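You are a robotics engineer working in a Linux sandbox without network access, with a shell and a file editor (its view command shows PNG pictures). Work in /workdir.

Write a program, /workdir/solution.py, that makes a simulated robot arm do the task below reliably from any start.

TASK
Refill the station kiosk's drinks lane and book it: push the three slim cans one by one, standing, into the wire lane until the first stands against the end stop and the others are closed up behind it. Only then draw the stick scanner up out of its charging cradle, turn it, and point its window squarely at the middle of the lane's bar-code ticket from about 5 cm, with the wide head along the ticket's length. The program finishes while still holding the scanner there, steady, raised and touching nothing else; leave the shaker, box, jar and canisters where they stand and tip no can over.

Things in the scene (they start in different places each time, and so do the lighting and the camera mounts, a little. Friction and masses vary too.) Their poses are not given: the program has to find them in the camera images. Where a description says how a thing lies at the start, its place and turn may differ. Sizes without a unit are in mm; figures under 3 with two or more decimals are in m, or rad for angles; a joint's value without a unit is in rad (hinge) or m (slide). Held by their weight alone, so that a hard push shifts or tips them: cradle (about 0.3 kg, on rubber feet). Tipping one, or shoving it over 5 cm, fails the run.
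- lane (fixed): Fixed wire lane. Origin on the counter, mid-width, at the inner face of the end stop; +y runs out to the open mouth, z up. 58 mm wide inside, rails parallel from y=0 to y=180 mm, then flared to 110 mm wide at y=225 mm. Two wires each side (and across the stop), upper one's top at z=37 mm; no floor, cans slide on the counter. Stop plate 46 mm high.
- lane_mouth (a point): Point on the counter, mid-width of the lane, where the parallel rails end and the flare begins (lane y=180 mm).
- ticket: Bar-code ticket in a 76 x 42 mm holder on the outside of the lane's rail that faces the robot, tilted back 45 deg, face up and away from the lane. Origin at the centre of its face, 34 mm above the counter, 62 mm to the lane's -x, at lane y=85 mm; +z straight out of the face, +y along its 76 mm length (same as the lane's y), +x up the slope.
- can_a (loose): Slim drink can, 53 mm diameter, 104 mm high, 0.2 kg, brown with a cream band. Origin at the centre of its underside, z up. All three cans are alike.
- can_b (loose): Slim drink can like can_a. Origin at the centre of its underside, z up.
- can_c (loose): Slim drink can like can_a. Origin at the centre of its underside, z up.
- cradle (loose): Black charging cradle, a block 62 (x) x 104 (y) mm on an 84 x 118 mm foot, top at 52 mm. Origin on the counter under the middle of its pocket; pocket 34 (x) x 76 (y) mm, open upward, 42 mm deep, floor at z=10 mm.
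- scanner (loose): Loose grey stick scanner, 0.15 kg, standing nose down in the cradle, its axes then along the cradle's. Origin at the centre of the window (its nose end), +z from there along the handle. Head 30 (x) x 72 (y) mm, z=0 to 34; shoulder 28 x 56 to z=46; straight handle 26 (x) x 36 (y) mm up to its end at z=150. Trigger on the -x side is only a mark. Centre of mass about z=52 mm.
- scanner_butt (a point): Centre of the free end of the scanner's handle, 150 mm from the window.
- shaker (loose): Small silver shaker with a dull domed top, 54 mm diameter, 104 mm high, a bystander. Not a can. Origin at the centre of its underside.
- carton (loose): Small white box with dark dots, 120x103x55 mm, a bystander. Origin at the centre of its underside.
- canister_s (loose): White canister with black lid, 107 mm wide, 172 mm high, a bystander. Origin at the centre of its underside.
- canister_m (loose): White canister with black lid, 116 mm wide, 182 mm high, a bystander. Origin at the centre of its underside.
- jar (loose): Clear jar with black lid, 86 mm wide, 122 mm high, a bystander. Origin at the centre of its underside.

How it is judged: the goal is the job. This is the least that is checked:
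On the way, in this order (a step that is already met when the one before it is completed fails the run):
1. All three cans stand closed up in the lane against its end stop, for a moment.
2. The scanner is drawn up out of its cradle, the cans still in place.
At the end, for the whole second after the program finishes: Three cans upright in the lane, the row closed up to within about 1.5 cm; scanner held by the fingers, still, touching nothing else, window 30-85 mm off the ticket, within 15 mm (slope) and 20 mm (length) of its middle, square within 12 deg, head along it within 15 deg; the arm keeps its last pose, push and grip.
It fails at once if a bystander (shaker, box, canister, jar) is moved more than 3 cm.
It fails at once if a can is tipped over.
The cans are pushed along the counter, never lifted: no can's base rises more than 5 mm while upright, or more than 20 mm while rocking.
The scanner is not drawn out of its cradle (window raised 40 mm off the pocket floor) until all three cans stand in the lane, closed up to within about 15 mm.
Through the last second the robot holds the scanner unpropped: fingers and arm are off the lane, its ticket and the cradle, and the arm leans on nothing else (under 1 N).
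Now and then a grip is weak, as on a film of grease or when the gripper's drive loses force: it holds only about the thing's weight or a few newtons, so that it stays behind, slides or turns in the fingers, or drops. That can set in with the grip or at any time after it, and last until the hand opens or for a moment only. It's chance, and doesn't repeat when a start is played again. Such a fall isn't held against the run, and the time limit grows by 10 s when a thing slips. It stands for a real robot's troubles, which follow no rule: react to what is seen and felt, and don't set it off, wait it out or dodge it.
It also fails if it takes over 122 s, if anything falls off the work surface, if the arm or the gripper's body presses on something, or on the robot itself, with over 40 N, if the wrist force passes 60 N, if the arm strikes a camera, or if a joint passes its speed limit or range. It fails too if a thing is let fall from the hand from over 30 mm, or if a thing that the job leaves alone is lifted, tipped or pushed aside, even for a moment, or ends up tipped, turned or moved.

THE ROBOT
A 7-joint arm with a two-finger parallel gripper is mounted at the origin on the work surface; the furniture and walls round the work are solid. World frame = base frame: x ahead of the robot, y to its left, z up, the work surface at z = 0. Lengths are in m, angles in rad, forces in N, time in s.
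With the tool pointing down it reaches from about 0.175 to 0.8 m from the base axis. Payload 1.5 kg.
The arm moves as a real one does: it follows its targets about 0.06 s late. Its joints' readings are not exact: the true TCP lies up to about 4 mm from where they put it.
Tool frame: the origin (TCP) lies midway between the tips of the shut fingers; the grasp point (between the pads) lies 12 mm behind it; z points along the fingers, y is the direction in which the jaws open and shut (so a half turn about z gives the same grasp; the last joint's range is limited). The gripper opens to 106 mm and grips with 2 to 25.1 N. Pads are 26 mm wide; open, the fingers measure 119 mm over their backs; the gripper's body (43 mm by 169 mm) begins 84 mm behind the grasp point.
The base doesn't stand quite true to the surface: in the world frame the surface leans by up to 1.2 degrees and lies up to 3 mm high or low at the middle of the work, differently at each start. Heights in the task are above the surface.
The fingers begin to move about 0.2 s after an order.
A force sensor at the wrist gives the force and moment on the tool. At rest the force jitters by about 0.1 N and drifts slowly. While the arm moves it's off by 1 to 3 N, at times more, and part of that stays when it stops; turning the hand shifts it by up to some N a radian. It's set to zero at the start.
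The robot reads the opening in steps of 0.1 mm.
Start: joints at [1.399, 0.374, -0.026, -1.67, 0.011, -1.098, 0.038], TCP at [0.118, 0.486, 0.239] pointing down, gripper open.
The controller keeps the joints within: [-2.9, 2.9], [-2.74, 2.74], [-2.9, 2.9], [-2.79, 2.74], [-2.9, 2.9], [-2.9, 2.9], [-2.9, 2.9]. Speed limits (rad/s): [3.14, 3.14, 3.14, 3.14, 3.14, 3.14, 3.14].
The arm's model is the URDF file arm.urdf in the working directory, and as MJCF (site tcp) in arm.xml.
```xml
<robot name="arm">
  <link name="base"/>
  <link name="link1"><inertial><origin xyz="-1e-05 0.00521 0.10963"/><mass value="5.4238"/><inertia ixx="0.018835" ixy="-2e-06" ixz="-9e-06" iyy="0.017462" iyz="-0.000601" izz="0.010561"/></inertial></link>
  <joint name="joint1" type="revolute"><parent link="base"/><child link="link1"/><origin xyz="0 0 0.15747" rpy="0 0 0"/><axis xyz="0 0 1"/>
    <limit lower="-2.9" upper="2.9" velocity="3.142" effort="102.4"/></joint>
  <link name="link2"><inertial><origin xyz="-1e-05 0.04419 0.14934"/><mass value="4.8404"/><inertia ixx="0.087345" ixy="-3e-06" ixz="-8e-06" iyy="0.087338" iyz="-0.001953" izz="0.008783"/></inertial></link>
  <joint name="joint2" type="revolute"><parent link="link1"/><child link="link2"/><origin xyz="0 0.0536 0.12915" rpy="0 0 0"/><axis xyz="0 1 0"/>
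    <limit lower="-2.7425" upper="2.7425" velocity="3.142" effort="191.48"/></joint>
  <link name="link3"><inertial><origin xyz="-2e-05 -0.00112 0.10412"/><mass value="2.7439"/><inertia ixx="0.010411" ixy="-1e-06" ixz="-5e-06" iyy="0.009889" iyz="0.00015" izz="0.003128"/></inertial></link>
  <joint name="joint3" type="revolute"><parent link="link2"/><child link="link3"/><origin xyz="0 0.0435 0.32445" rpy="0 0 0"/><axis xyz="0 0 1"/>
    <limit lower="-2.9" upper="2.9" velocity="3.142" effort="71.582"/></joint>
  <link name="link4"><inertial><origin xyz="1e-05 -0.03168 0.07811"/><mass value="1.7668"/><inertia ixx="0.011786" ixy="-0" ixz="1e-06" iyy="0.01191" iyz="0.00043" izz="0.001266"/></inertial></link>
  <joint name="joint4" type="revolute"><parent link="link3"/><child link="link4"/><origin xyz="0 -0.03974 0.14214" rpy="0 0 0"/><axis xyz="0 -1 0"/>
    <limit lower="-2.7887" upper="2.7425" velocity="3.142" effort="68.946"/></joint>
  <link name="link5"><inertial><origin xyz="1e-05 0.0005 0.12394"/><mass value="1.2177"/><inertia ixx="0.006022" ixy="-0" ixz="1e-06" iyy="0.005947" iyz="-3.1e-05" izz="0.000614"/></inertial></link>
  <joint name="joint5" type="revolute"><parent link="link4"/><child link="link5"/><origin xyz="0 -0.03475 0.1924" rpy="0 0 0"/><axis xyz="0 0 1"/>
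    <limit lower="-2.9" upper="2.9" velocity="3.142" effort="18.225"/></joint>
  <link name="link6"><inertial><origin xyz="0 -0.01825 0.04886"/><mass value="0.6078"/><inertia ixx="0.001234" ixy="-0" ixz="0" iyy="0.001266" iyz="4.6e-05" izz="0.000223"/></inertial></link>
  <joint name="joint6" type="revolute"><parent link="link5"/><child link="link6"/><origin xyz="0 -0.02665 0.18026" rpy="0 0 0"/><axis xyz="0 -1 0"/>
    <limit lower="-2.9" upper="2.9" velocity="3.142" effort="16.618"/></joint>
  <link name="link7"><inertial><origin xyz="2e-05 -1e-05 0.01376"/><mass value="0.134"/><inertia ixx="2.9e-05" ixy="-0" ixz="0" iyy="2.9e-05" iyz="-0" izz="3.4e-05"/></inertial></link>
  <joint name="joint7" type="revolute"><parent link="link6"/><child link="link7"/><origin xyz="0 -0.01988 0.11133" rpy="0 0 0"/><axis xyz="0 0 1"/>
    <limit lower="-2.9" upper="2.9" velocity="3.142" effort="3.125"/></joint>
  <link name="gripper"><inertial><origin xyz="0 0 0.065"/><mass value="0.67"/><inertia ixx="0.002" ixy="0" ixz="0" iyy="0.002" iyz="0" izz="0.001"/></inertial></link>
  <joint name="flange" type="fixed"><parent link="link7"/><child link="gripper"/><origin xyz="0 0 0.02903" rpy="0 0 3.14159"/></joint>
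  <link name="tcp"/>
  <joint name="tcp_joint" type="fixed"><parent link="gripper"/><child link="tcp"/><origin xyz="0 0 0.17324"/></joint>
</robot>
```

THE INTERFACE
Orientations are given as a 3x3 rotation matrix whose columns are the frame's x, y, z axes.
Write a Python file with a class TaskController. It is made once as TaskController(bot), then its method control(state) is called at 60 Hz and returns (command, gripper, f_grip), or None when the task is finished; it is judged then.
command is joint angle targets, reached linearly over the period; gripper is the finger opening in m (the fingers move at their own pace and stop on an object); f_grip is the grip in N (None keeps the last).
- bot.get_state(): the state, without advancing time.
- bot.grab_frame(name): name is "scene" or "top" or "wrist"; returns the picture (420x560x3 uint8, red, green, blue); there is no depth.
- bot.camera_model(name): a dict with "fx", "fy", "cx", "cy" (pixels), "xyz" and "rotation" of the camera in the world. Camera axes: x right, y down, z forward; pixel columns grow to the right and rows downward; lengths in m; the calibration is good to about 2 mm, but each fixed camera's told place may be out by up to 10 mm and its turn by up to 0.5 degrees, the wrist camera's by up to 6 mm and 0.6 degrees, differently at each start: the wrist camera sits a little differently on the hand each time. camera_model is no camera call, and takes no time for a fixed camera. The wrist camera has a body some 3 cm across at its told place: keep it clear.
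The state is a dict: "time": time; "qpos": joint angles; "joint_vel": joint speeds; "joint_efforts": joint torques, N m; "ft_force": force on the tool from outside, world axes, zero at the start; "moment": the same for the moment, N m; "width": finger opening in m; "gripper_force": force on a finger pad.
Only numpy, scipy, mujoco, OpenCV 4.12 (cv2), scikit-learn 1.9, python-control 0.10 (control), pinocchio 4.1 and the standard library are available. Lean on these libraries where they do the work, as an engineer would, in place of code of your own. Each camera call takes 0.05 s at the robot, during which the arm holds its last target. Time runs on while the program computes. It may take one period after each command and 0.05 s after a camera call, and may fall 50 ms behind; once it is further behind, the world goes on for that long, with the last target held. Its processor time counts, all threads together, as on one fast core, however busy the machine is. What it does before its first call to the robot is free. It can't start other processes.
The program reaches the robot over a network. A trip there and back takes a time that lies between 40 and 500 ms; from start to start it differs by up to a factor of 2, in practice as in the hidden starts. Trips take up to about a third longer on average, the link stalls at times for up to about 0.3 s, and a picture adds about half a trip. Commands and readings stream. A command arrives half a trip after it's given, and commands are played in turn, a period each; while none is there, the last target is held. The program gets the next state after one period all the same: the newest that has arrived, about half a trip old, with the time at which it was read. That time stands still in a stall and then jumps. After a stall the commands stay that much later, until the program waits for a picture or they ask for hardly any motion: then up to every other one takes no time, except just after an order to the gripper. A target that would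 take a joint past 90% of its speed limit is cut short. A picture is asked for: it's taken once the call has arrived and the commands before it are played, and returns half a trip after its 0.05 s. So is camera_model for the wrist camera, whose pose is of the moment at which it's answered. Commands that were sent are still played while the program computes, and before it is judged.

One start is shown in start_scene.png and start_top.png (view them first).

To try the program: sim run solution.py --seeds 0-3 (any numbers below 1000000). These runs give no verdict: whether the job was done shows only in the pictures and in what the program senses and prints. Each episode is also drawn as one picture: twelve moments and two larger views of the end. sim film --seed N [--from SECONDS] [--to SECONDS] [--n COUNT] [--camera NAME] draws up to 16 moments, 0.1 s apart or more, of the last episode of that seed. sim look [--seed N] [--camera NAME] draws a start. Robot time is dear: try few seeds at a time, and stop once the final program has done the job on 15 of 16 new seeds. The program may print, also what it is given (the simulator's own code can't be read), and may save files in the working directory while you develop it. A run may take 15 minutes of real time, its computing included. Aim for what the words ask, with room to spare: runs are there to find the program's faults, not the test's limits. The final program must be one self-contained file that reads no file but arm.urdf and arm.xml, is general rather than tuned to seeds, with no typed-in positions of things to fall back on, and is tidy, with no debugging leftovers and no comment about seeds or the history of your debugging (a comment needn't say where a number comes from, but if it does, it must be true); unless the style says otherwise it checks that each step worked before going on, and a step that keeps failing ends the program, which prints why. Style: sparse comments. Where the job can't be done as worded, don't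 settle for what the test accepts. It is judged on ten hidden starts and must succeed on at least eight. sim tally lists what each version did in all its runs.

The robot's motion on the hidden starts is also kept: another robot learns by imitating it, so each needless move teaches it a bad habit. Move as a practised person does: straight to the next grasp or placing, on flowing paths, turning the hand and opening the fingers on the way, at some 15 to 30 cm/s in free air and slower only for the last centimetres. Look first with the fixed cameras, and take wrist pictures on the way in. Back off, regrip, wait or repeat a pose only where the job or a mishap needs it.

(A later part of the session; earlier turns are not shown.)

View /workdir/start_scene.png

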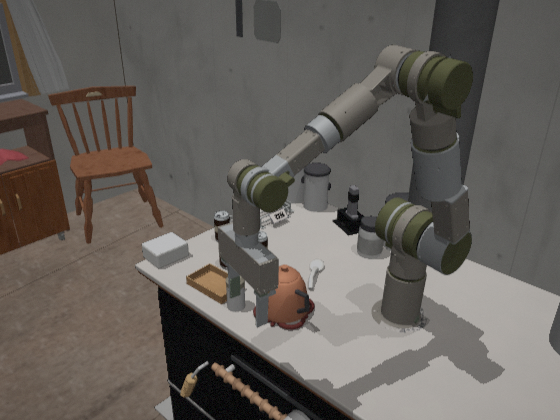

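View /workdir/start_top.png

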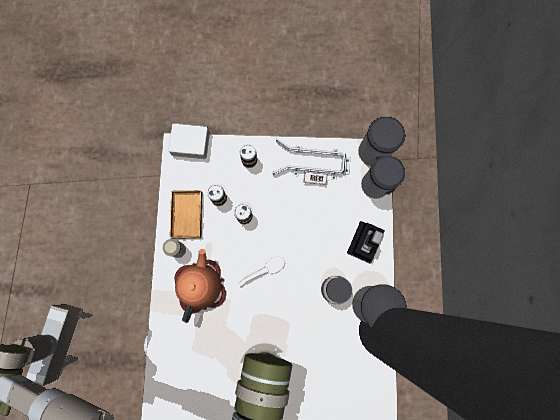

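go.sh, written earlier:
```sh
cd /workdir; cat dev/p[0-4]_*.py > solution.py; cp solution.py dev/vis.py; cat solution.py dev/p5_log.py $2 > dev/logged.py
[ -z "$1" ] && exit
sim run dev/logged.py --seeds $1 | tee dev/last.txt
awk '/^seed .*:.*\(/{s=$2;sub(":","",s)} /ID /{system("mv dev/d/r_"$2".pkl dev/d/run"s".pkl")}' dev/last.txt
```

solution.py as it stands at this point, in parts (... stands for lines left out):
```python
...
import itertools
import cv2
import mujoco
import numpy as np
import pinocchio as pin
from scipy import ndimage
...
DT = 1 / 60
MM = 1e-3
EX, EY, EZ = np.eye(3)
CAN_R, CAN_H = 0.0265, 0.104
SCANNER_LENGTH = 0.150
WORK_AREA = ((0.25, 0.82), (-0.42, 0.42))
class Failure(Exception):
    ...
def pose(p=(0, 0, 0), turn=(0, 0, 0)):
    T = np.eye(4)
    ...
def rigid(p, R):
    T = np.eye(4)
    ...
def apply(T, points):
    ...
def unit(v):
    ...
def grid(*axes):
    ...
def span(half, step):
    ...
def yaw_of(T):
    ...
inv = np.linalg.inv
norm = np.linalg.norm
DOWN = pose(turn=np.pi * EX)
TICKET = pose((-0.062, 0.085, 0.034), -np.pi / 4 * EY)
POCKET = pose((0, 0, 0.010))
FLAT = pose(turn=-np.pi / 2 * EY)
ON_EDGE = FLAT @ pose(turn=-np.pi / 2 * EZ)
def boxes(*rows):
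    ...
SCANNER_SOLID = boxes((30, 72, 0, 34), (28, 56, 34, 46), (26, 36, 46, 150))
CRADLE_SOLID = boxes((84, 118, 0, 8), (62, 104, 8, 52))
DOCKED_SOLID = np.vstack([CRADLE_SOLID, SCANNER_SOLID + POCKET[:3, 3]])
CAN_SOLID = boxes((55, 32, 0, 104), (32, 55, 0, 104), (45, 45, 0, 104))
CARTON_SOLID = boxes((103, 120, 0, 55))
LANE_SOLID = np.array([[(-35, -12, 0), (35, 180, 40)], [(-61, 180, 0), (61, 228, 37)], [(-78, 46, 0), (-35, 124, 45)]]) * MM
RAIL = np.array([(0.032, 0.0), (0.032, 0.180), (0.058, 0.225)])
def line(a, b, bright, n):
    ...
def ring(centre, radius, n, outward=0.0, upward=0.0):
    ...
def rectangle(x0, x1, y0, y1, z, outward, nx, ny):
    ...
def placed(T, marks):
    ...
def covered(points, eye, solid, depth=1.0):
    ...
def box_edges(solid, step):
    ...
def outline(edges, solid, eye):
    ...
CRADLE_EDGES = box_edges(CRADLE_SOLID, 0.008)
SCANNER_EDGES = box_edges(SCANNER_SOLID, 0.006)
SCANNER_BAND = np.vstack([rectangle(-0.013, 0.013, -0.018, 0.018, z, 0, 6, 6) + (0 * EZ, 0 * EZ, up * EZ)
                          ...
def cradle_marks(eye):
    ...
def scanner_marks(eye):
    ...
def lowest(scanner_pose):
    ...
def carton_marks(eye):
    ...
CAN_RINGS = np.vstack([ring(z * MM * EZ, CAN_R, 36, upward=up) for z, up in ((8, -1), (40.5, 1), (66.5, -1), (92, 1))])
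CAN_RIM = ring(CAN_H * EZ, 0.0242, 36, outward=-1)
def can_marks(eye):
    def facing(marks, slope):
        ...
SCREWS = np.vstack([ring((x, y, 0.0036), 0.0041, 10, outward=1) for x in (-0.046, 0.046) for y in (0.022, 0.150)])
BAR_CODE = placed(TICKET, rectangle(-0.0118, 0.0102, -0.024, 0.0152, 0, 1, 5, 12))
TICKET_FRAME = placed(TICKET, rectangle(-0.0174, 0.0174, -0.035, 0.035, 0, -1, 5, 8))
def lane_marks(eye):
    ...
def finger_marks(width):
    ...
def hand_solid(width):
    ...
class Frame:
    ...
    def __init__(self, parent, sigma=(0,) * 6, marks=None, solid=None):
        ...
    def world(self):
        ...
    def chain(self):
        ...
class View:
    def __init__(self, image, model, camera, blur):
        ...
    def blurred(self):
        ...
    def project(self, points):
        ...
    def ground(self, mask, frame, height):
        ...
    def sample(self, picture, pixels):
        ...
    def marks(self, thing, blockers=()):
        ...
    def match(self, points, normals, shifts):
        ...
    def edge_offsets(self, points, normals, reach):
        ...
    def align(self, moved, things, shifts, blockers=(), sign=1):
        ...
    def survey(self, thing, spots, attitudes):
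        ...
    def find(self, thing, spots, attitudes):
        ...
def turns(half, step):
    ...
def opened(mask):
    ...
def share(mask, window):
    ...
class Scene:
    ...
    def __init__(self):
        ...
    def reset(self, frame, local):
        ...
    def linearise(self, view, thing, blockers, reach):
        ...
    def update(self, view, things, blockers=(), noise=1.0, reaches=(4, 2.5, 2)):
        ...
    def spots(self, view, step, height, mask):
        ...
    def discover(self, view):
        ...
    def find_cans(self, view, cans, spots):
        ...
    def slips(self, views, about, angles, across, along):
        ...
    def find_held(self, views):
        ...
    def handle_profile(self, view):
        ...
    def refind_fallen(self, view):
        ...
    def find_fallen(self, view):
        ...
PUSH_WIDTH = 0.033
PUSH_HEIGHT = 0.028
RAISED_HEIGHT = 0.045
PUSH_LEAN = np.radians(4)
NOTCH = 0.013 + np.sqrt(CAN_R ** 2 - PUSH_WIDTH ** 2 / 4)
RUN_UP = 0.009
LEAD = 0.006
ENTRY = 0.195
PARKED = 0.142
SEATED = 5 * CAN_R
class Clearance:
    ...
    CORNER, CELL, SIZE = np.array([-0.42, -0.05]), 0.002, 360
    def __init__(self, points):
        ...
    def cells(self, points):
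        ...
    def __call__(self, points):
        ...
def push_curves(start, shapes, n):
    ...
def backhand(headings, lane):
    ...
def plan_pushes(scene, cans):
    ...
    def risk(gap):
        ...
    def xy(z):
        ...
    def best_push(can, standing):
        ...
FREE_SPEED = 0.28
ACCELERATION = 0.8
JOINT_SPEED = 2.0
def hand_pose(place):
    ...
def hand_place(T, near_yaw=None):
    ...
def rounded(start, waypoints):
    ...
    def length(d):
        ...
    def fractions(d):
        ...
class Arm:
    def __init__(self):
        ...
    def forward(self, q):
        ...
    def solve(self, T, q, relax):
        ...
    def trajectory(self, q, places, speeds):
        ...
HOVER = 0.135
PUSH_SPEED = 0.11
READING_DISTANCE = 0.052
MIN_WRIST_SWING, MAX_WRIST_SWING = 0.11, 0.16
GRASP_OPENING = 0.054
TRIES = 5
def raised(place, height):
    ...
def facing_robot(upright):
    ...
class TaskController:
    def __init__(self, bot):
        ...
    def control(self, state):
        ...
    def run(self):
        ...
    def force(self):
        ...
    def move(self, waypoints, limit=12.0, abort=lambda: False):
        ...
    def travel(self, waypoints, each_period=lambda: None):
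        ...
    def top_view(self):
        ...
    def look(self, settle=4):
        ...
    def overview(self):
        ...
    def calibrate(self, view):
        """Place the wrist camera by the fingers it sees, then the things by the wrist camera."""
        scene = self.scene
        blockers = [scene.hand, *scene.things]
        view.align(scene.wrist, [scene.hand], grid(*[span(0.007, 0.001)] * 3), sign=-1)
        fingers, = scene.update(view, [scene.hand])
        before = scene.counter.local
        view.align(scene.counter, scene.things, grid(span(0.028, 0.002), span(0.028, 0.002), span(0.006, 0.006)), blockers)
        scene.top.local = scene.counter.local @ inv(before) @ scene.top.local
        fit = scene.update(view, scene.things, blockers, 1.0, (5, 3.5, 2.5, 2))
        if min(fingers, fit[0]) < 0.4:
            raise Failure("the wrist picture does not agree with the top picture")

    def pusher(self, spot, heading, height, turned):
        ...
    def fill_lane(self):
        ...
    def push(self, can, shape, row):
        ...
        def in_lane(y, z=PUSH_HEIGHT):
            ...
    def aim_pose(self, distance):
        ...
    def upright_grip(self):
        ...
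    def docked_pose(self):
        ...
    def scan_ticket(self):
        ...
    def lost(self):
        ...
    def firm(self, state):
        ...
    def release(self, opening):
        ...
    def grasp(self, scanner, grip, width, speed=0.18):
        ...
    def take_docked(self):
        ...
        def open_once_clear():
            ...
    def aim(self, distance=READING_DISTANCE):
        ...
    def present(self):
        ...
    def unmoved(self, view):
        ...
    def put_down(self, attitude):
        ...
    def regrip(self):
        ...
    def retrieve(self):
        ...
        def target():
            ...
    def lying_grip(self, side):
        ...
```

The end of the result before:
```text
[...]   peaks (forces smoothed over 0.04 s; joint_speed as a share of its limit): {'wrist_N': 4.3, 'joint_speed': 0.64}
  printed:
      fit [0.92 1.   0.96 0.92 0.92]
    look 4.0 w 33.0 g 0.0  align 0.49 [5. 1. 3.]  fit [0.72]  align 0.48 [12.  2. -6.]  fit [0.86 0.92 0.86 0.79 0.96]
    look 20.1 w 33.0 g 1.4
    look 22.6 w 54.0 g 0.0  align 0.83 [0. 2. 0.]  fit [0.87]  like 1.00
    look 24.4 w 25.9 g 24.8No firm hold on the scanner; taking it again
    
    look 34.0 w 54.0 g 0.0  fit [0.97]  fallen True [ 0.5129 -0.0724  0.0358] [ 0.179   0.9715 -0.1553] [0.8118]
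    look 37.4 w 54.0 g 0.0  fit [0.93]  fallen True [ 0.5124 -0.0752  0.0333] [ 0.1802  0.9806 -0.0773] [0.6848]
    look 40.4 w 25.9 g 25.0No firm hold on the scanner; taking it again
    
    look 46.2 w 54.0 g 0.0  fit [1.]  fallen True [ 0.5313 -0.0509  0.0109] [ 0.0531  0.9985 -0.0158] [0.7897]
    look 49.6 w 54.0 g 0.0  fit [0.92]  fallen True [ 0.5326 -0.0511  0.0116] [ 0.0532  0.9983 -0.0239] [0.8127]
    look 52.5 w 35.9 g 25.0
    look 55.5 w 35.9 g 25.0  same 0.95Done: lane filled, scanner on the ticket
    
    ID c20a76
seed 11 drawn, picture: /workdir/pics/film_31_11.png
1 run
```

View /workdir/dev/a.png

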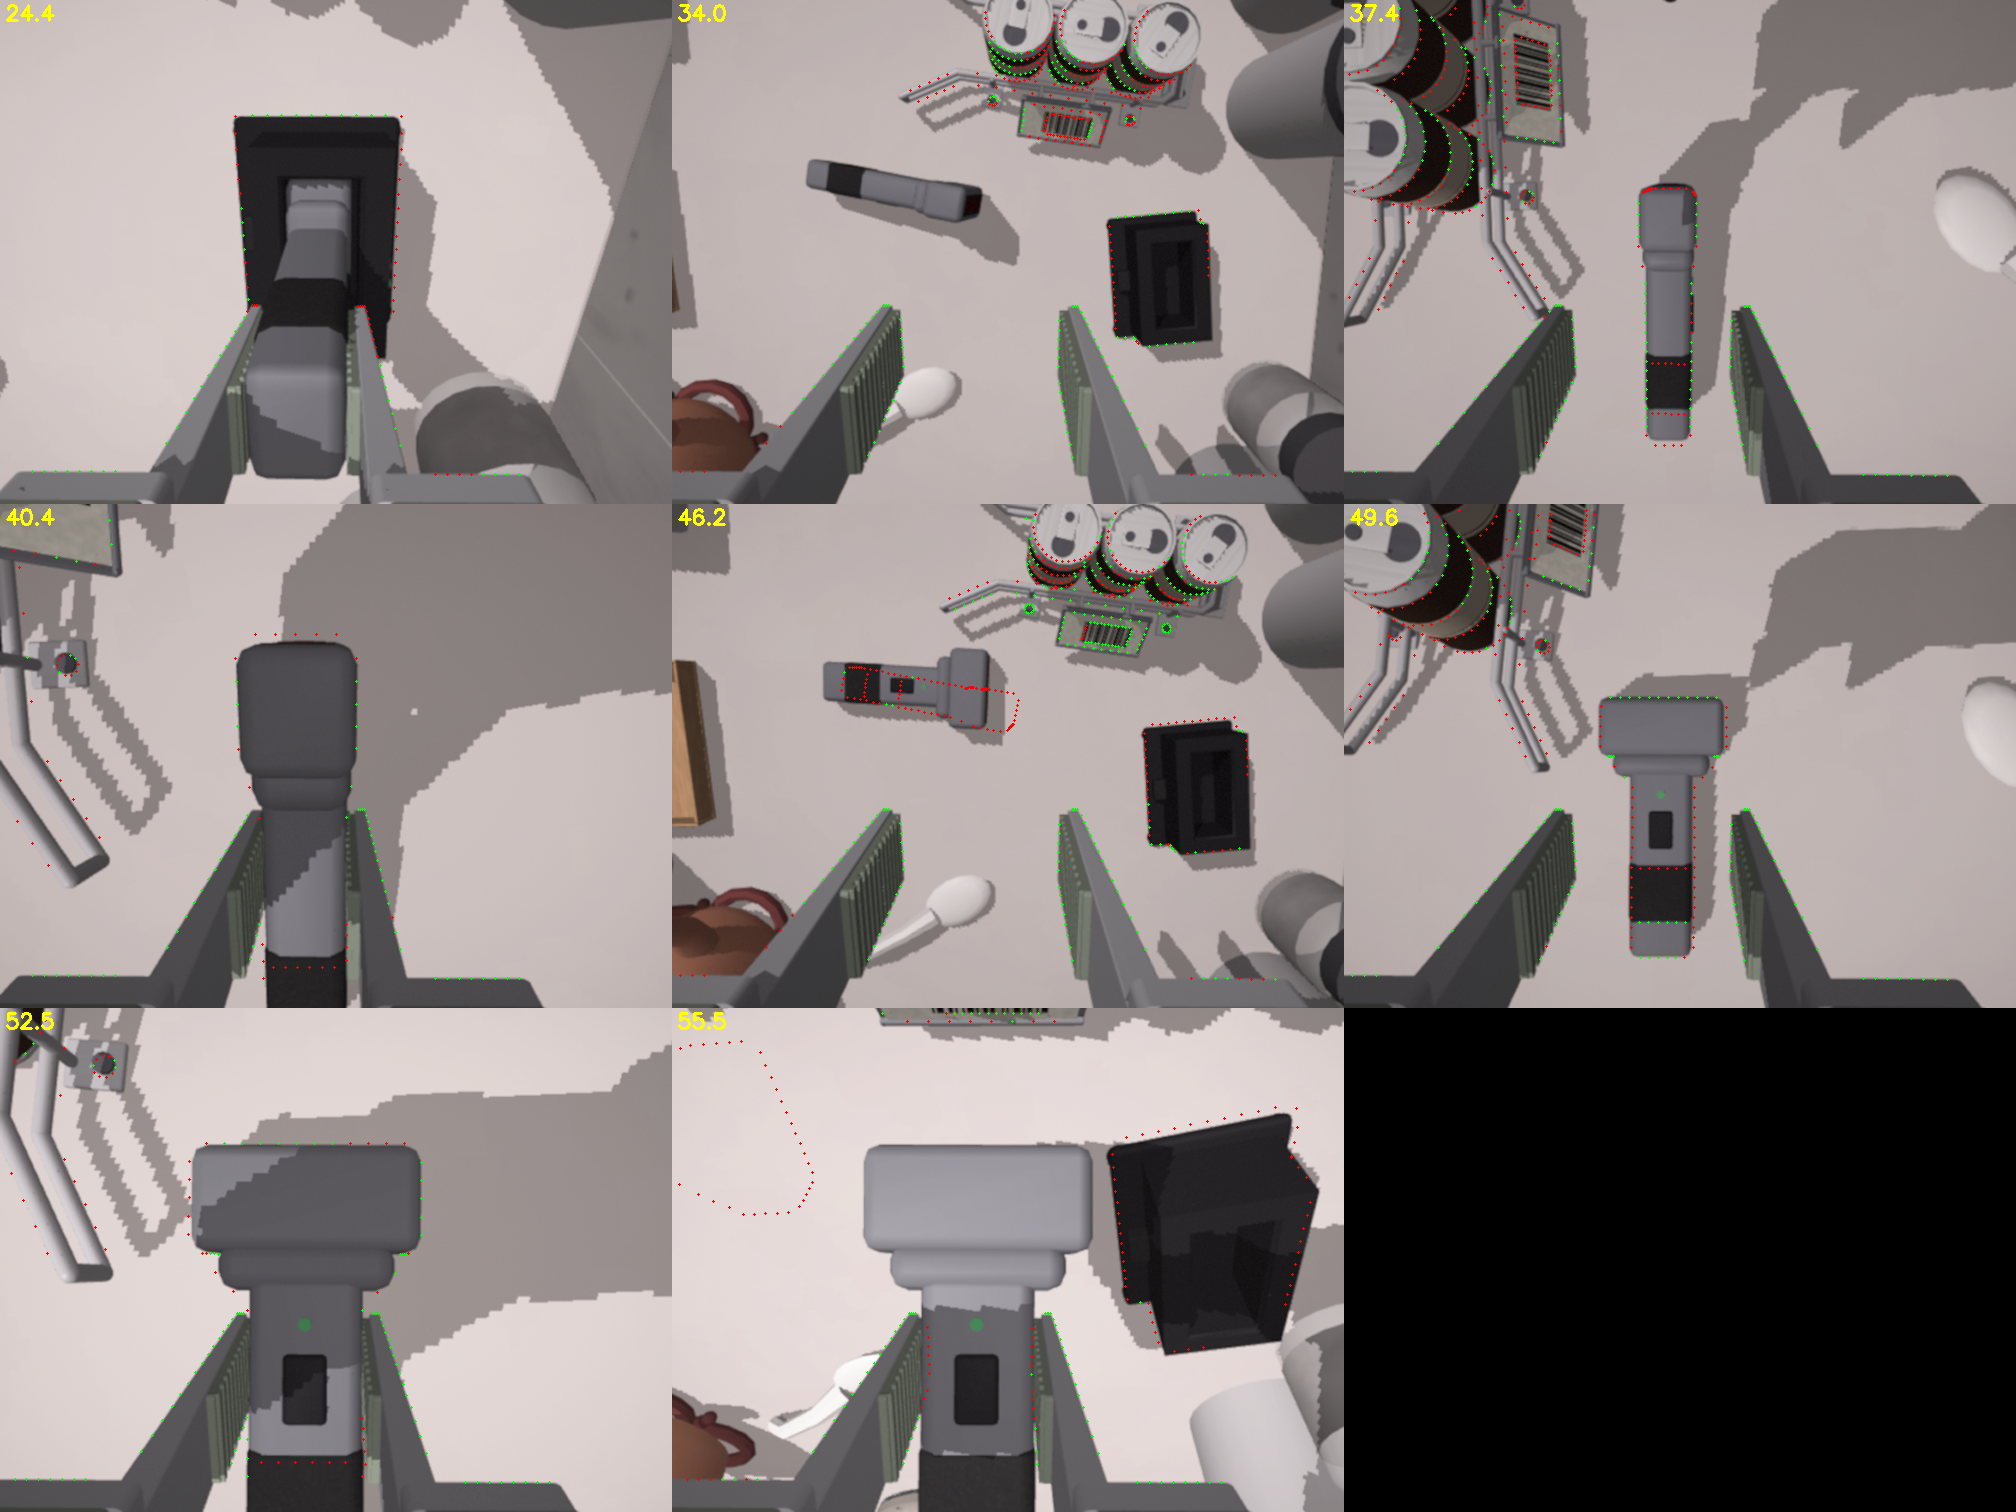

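```bash
cd /workdir; sed -i 's/span(0.028, 0.002), span(0.006, 0.006))/span(0.028, 0.002), span(0.01, 0.005))/' dev/p4_task.py; bash dev/go.sh; OPENBLAS_NUM_THREADS=1 python dev/t_top.py > dev/o1; grep -c '^[0-9]' dev/o1; grep -v '^[0-9]' dev/o1; awk 'length>130{print FILENAME": "FNR}' solution.py; grep -n "dbg\|seed\|G\[" solution.py; wc -l solution.py; cat dev/p4_task.py
```

```text
92
solution.py: 622
solution.py: 980
solution.py: 1027
1059 solution.py
# ---- The job

HOVER = 0.135
PUSH_SPEED = 0.11
READING_DISTANCE = 0.052
MIN_WRIST_SWING, MAX_WRIST_SWING = 0.11, 0.16
GRASP_OPENING = 0.054
TRIES = 5


def raised(place, height):
    return np.r_[place[:2], place[2] + height, place[3:]]


def facing_robot(upright):
    """Of the two like poses of an upright scanner, the one with y towards the robot."""
    return upright if upright[0, 1] < 0 else upright @ pose(turn=np.pi * EZ)


class TaskController:
    def __init__(self, bot):
        self.bot, self.arm, self.scene = bot, Arm(), Scene()
        self.state = bot.get_state()
        self.q = np.array(self.state["qpos"])
        self.place = hand_place(self.arm.forward(self.q))
        self.opening, self.grip = self.state["width"], 25.0
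        self.recent = [self.state]
        self.way_out, self.docked_look = [], None
        self.job = self.run()

    def control(self, state):
        if state["time"] > self.state["time"]:
            self.recent = self.recent[-19:] + [state]
        self.state = state
        try:
            next(self.job)
        except StopIteration:
            return None
        except Failure as reason:
            print("Stopped:", reason)
            return None
        return self.q, self.opening, self.grip

    def run(self):
        scene, bot = self.scene, self.bot
        self.lens = bot.camera_model("wrist")
        scene.wrist.local = inv(self.arm.forward(bot.get_state()["qpos"])) @ rigid(self.lens["xyz"], self.lens["rotation"])
        top = bot.camera_model("top")
        scene.top.local = rigid(top["xyz"], top["rotation"])
        scene.discover(self.top_view())
        yield from self.fill_lane()
        yield from self.scan_ticket()
        print("Done: lane filled, scanner on the ticket")

    def force(self):
        return np.median([s["ft_force"] for s in self.recent[-5:]], axis=0)

    def move(self, waypoints, limit=12.0, abort=lambda: False):
        """Follow the waypoints; False if cut short by a force over the limit or by `abort`."""
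        targets = self.arm.trajectory(self.q, *rounded(self.place, self.way_out + waypoints))
        self.way_out, zero = [], self.force()
        for i, self.q in enumerate(targets):
            yield
            zero += DT * (self.force() - zero) * min(1.5, norm(self.state["joint_vel"]))  # the sensor's zero shifts with the pose
            if norm(self.force() - zero) > limit:
                stop = np.linspace(self.q, self.state["qpos"], 12)
            elif abort():
                stop = self.q + np.outer(np.cumsum(np.linspace(1, 0, 12)), self.q - targets[max(i - 1, 0)])
            else:
                continue
            for self.q in stop:
                yield
            self.place = hand_place(self.arm.forward(self.q), self.q[0] + self.q[2] - self.q[6])
            return False
        self.place = waypoints[-1][0]
        return True

    def travel(self, waypoints, each_period=lambda: None):
        if not (yield from self.move(waypoints, abort=each_period)):
            raise Failure("the hand ran into something")

    def top_view(self):
        return View(self.bot.grab_frame("top"), self.bot.camera_model("top"), self.scene.top, 1.0)

    def look(self, settle=4):
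        yield from range(settle)
        image = self.bot.grab_frame("wrist")
        self.state = self.bot.get_state()
        hand, width = self.scene.hand, self.state["width"]
        self.scene.reset(hand, self.arm.forward(self.state["qpos"]))
        hand.marks, hand.solid = lambda eye: finger_marks(width), hand_solid(width)
        return View(image, self.lens, self.scene.wrist, 1.5)

    def overview(self):
        return hand_place(self.scene.lane.world @ pose((-0.10, 0.27, 0.245), -0.13 * EY) @ DOWN)

    def calibrate(self, view):
        """Place the wrist camera by the fingers it sees, then the things by the wrist camera."""
        scene = self.scene
        blockers = [scene.hand, *scene.things]
        view.align(scene.wrist, [scene.hand], grid(*[span(0.007, 0.001)] * 3), sign=-1)
        fingers, = scene.update(view, [scene.hand])
        before = scene.counter.local
        view.align(scene.counter, scene.things, grid(span(0.028, 0.002), span(0.028, 0.002), span(0.01, 0.005)), blockers)
        scene.top.local = scene.counter.local @ inv(before) @ scene.top.local
        fit = scene.update(view, scene.things, blockers, 1.0, (5, 3.5, 2.5, 2))
        if min(fingers, fit[0]) < 0.4:
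            raise Failure("the wrist picture does not agree with the top picture")

    def pusher(self, spot, heading, height, turned):
        """The hand's place when it has a can at this spot of the lane frame in its notch."""
        lane = self.scene.lane.world
        T = lane @ pose((*spot, height), heading * EZ) @ pose(-NOTCH * EX, -PUSH_LEAN * EY) @ pose(turn=turned * EZ) @ DOWN
        return hand_place(T, yaw_of(lane) + heading + turned)

    def fill_lane(self):
        scene = self.scene
        plan = plan_pushes(scene, scene.cans)
        self.opening = PUSH_WIDTH
        yield from self.travel([(self.overview(), FREE_SPEED, 0)])
        self.calibrate((yield from self.look()))
        row, misses = [], 0
        while plan:
            can, shape = plan.pop(0)
            if (yield from self.push(can, shape, row)):
                row.append(can)
                continue
            misses += 1
            if misses == TRIES:
                raise Failure("a can will not go into the lane")
            yield from self.travel([(self.overview(), FREE_SPEED, 0)])
            view = yield from self.look()
            left = [c for c in scene.cans if c not in row]
            scene.find_cans(view, [can], scene.spots(view, 0.002, 0.05, np.ones_like(view.grey)))
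            scene.update(view, left, [scene.hand, *scene.things])
            plan = plan_pushes(scene, left)

    def push(self, can, shape, row):
        """Push a can into the lane, where it moves the row on; True if it is felt or seen to arrive."""
        scene = self.scene
        last = len(row) == len(scene.cans) - 1
        start = (inv(scene.lane.local) @ can.local)[:2, 3]
        (track,), (heading,), (height,) = push_curves(start, shape[None], 40)
        turned = np.pi * backhand(heading, scene.lane)
        run_up = RUN_UP * np.array([np.cos(heading[0]), np.sin(heading[0])])
        behind = self.pusher(start - run_up, heading[0], height[0], turned)
        above = self.pusher(start - run_up, heading[0], HOVER, turned)
        # Turning the hand a little early keeps the can in the notch through bends.
        along = np.r_[0, np.cumsum(norm(np.diff(track, axis=0), axis=1))]
        heading = np.interp(along + np.minimum(along, LEAD), along, heading)
        speed = np.interp(along, (0.002, 0.015), (0.05, PUSH_SPEED))
        depth = SEATED if last else PARKED

        def in_lane(y, z=PUSH_HEIGHT):
            return self.pusher((0, y), -np.pi / 2, z, turned)

        path = [(above, FREE_SPEED, 0.025), (behind, 0.18, 0.005)]
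        path += [(self.pusher(*step, turned), v, 0) for *step, v in zip(track, heading, height, speed)]
        path += [(in_lane(depth + 0.003), 0.09, 0), (in_lane(depth - 0.004 * last), 0.03, 0)]
        arrived = yield from self.move(path)
        felt = np.median([s["gripper_force"] for s in self.recent]) > 0.05
        scene.reset(can, scene.lane.local @ pose(depth * EY))
        if arrived and (last or not felt):
            view = yield from self.look()
            arrived = felt or view.align(can, [can], grid(span(0.004, 0.0004), span(0.004, 0.0004), [0]), [scene.hand]) > 0.3
        if arrived and last and self.state["gripper_force"] < 0.4:
            arrived = not (yield from self.move([(in_lane(depth - 0.014), 0.008, 0)], limit=3.5))
        for i, other in enumerate(row[::-1], 1):
            scene.reset(other, scene.lane.local @ pose((depth - 2 * CAN_R * i) * EY))
        back = np.r_[apply(hand_pose(self.place), -0.006 * np.cos(turned) * EX), self.place[3:]]
        self.way_out = [(raised(back, 0.002), 0.08, 0.004), (raised(back, HOVER - PUSH_HEIGHT), 0.22, 0.025)]
        return arrived

    def aim_pose(self, distance):
        return self.scene.lane.world @ TICKET @ pose(distance * EZ)

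    def upright_grip(self):
        """The hand in the scanner's frame. A slant along the head keeps the wrist, when aiming,
        from lining up with the forearm and from swinging far out to the side."""
        aim = self.aim_pose(READING_DISTANCE + 0.42)
        shift = max(MIN_WRIST_SWING - inv(aim)[1, 3], min(MAX_WRIST_SWING + aim[1, 3], 0))
        slant = np.clip(shift / 0.29, -0.3, 0.3)
        return pose(0.128 * EZ, slant * EX) @ pose(-0.024 * EZ, -np.pi / 2 * EZ) @ DOWN

    def docked_pose(self):
        return facing_robot(self.scene.cradle.world @ POCKET)

    def scan_ticket(self):
        self.way_out[-1] = (raised(self.way_out[-1][0], 0.03), 0.25, 0.055)
        holding = yield from self.take_docked()
        for attempt in itertools.count(1):
            if holding and (yield from self.present()):
                return
            if attempt == TRIES:
                raise Failure("cannot get and keep hold of the scanner")
            print("No firm hold on the scanner; taking it again")
            holding = yield from (self.regrip() if holding and not self.lost() else self.retrieve())

    def lost(self):
        return self.state["width"] < self.hold_width - 0.004

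    def firm(self, state):
        return abs(state["width"] - self.hold_width) < 0.003 and state["gripper_force"] > 0.5 * self.grip

    def release(self, opening):
        self.opening = opening
        for _ in range(round(1.5 / DT)):
            if self.state["width"] > opening - 0.006:
                break
            yield

    def grasp(self, scanner, grip, width, speed=0.18):
        """Go down to the handle and close on it; True if the fingers stop at its width and bear on it."""
        self.scene.held.local, self.hold_width = inv(grip), width
        if not (yield from self.move([(hand_place(scanner @ grip, self.place[3]), speed, 0)], limit=8.0)):
            return False
        for _ in range(2):
            self.opening = 0.0
            for _ in range(round(1.3 / DT)):
                yield
                if all(map(self.firm, self.recent[-3:])):
                    self.profile = self.scene.handle_profile((yield from self.look(settle=0)))
                    if self.firm(self.state):
                        return True
                    break
            if self.lost():
                break
            print("The grip is weak; closing again")
            yield from self.release(width + 0.02)
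        return False

    def take_docked(self):
        scene, grip = self.scene, self.upright_grip()

        def open_once_clear():
            if self.arm.forward(self.q)[2, 3] > CAN_H:
                self.opening = GRASP_OPENING

        yield from self.travel([(raised(hand_place(self.docked_pose() @ grip), 0.08), FREE_SPEED, 0)], open_once_clear)
        view = yield from self.look()
        scene.reset(scene.cradle, scene.cradle.local)
        if view.align(scene.cradle, [scene.cradle], grid(span(0.015, 0.001), span(0.015, 0.001), [0]), [scene.hand]) < 0.2:
            raise Failure("the cradle is not where it was seen")
        scene.update(view, [scene.cradle], [scene.hand], 1.0, (6, 4, 2.5, 2))
        band, log = tuple(view.project(apply(self.docked_pose(), (0, -0.018, 0.115)))), np.log(view.grey + 10)
        if self.docked_look is None:
            self.docked_look = cv2.getRectSubPix(log, (30, 60), band)
        likeness = cv2.matchTemplate(cv2.getRectSubPix(log, (44, 74), band), self.docked_look, cv2.TM_CCOEFF_NORMED).max()
        return likeness > 0.7 and (yield from self.grasp(self.docked_pose(), grip, 0.026))

    def aim(self, distance=READING_DISTANCE):
        return hand_place(self.aim_pose(distance) @ inv(self.scene.held.local))

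    def present(self):
        """Carry the scanner to the ticket; True once it is seen there, unmoved in the fingers since the last picture."""
        scene = self.scene
        lifted = np.r_[self.place[:2], max(self.place[2] + 0.12, 0.19), self.place[3:]]
        if not (yield from self.move([(lifted, 0.2, 0.055), (self.aim(0.095), 0.25, 0.02), (self.aim(), 0.14, 0)], abort=self.lost)):
            return False
        for may_correct in (True, False):
            view = yield from self.look()
            if self.lost():
                break
            if self.unmoved(view) and self.firm(self.state):
                return True
            seen = scene.find_held([view, self.top_view()])
            self.profile, self.state = scene.handle_profile(view), self.bot.get_state()
            if not (may_correct and seen and inv(scene.held.local)[2, 3] < SCANNER_LENGTH - 0.02):
                break
            error = self.aim() - self.place
            off = norm(error[:3]) > 0.005 or norm(error[3:]) > 0.05
            if off and not (yield from self.move([(self.aim(), 0.1, 0)], abort=self.lost)):
                break
        return False

    def unmoved(self, view):
        return unit(self.scene.handle_profile(view)) @ unit(self.profile) > 0.75

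    def put_down(self, attitude):
        """Lower the scanner on to the counter beside the lane's mouth; gives its pose there, or None if cut short."""
        rest = self.scene.lane.world @ pose((-0.14, 0.175, -lowest(attitude))) @ attitude
        down = hand_place(rest @ inv(self.scene.held.local))
        way = [(raised(self.place, 0.15), 0.2, 0.04)] if self.place[2] < 0.08 else []
        way += [(raised(down, 0.11), 0.22, 0.03), (raised(down, 0.025), 0.14, 0), (raised(down, 0.004), 0.04, 0)]
        return rest if (yield from self.move(way, abort=self.lost)) else None

    def regrip(self):
        if self.hold_width > 0.03:
            yield from self.put_down(pose(turn=-np.pi / 2 * EZ) @ FLAT)
        elif (rest := (yield from self.put_down(np.eye(4)))) is not None:
            yield from self.release(0.042)
            return (yield from self.grasp(rest, self.upright_grip(), 0.026))
        return (yield from self.retrieve())

    def retrieve(self):
        """Look for a scanner that is out of the hand, and take it from its cradle or from the counter."""
        scene = self.scene
        over_cradle = norm((self.arm.forward(self.recent[0]["qpos"]) - scene.cradle.world)[:2, 3]) < 0.025
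        yield from self.release(GRASP_OPENING)
        if over_cradle and (yield from self.take_docked()):
            return True
        back = np.r_[apply(hand_pose(self.place), -0.04 * EZ), self.place[3:]]
        middle = (self.place[:2] + self.aim_pose(0.1)[:2, 3]) / 2
        lookout = np.r_[middle - (0.03, 0), 0.3, 0, 0, -0.1]
        yield from self.travel([(back, 0.15, 0.015), (raised(back, max(0.21 - back[2], 0.02)), 0.25, 0.04), (lookout, FREE_SPEED, 0)])
        if not scene.find_fallen((yield from self.look())):
            return not over_cradle and (yield from self.take_docked())

        def target():
            if up == 2:
                return facing_robot(scene.fallen.world), self.upright_grip(), 0.026
            return scene.fallen.world, self.lying_grip(ON_EDGE if up else FLAT), 0.026 if up else 0.036

        up = scene.fallen.local[2, :3].argmax()
        scanner, grip, _ = target()
        yield from self.travel([(raised(hand_place(scanner @ grip), 0.13), FREE_SPEED, 0)])
        holding = scene.refind_fallen((yield from self.look())) and (yield from self.grasp(*target(), speed=0.08))
        if holding and up == 1:  # held by its edge it cannot be aimed, so it is rolled on to its side first
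            yield from self.put_down(pose(turn=-np.pi / 2 * EZ) @ pose(turn=-0.65 * EX) @ ON_EDGE)
            return False
        return holding

    def lying_grip(self, side):
        """A hold across the fallen scanner's handle, near its centre of mass, with the hand clear of its neighbours."""
        scene = self.scene
        hand = box_edges(hand_solid(GRASP_OPENING), 0.008)[:, 0]
        solids = [(scene.lane, LANE_SOLID), (scene.cradle, CRADLE_SOLID)] + [(can, CAN_SOLID) for can in scene.cans]
        options = []
        for along, pitch, roll in grid((0.068, 0.085, 0.1, 0.115), (-0.05, 0.1, 0.26, 0.5), (-0.2, 0, 0.2)):
            grip = inv(side) @ pose(-along * EX, (roll, -pitch, 0)) @ pose(-0.006 * EZ) @ DOWN
            T = scene.fallen.world @ grip
            cost = along + 0.1 * abs(roll) - 0.05 * pitch + 0.2 * T[2, 2]
            for thing, solid in solids:
                points = apply(inv(thing.world) @ T, hand)[:, None]
                cost += 10 * max(0.005 - np.maximum(solid[:, 0] - points, points - solid[:, 1]).max(2).min(), 0)
            options.append((cost, grip))
        return min(options, key=lambda option: option[0])[1]
```

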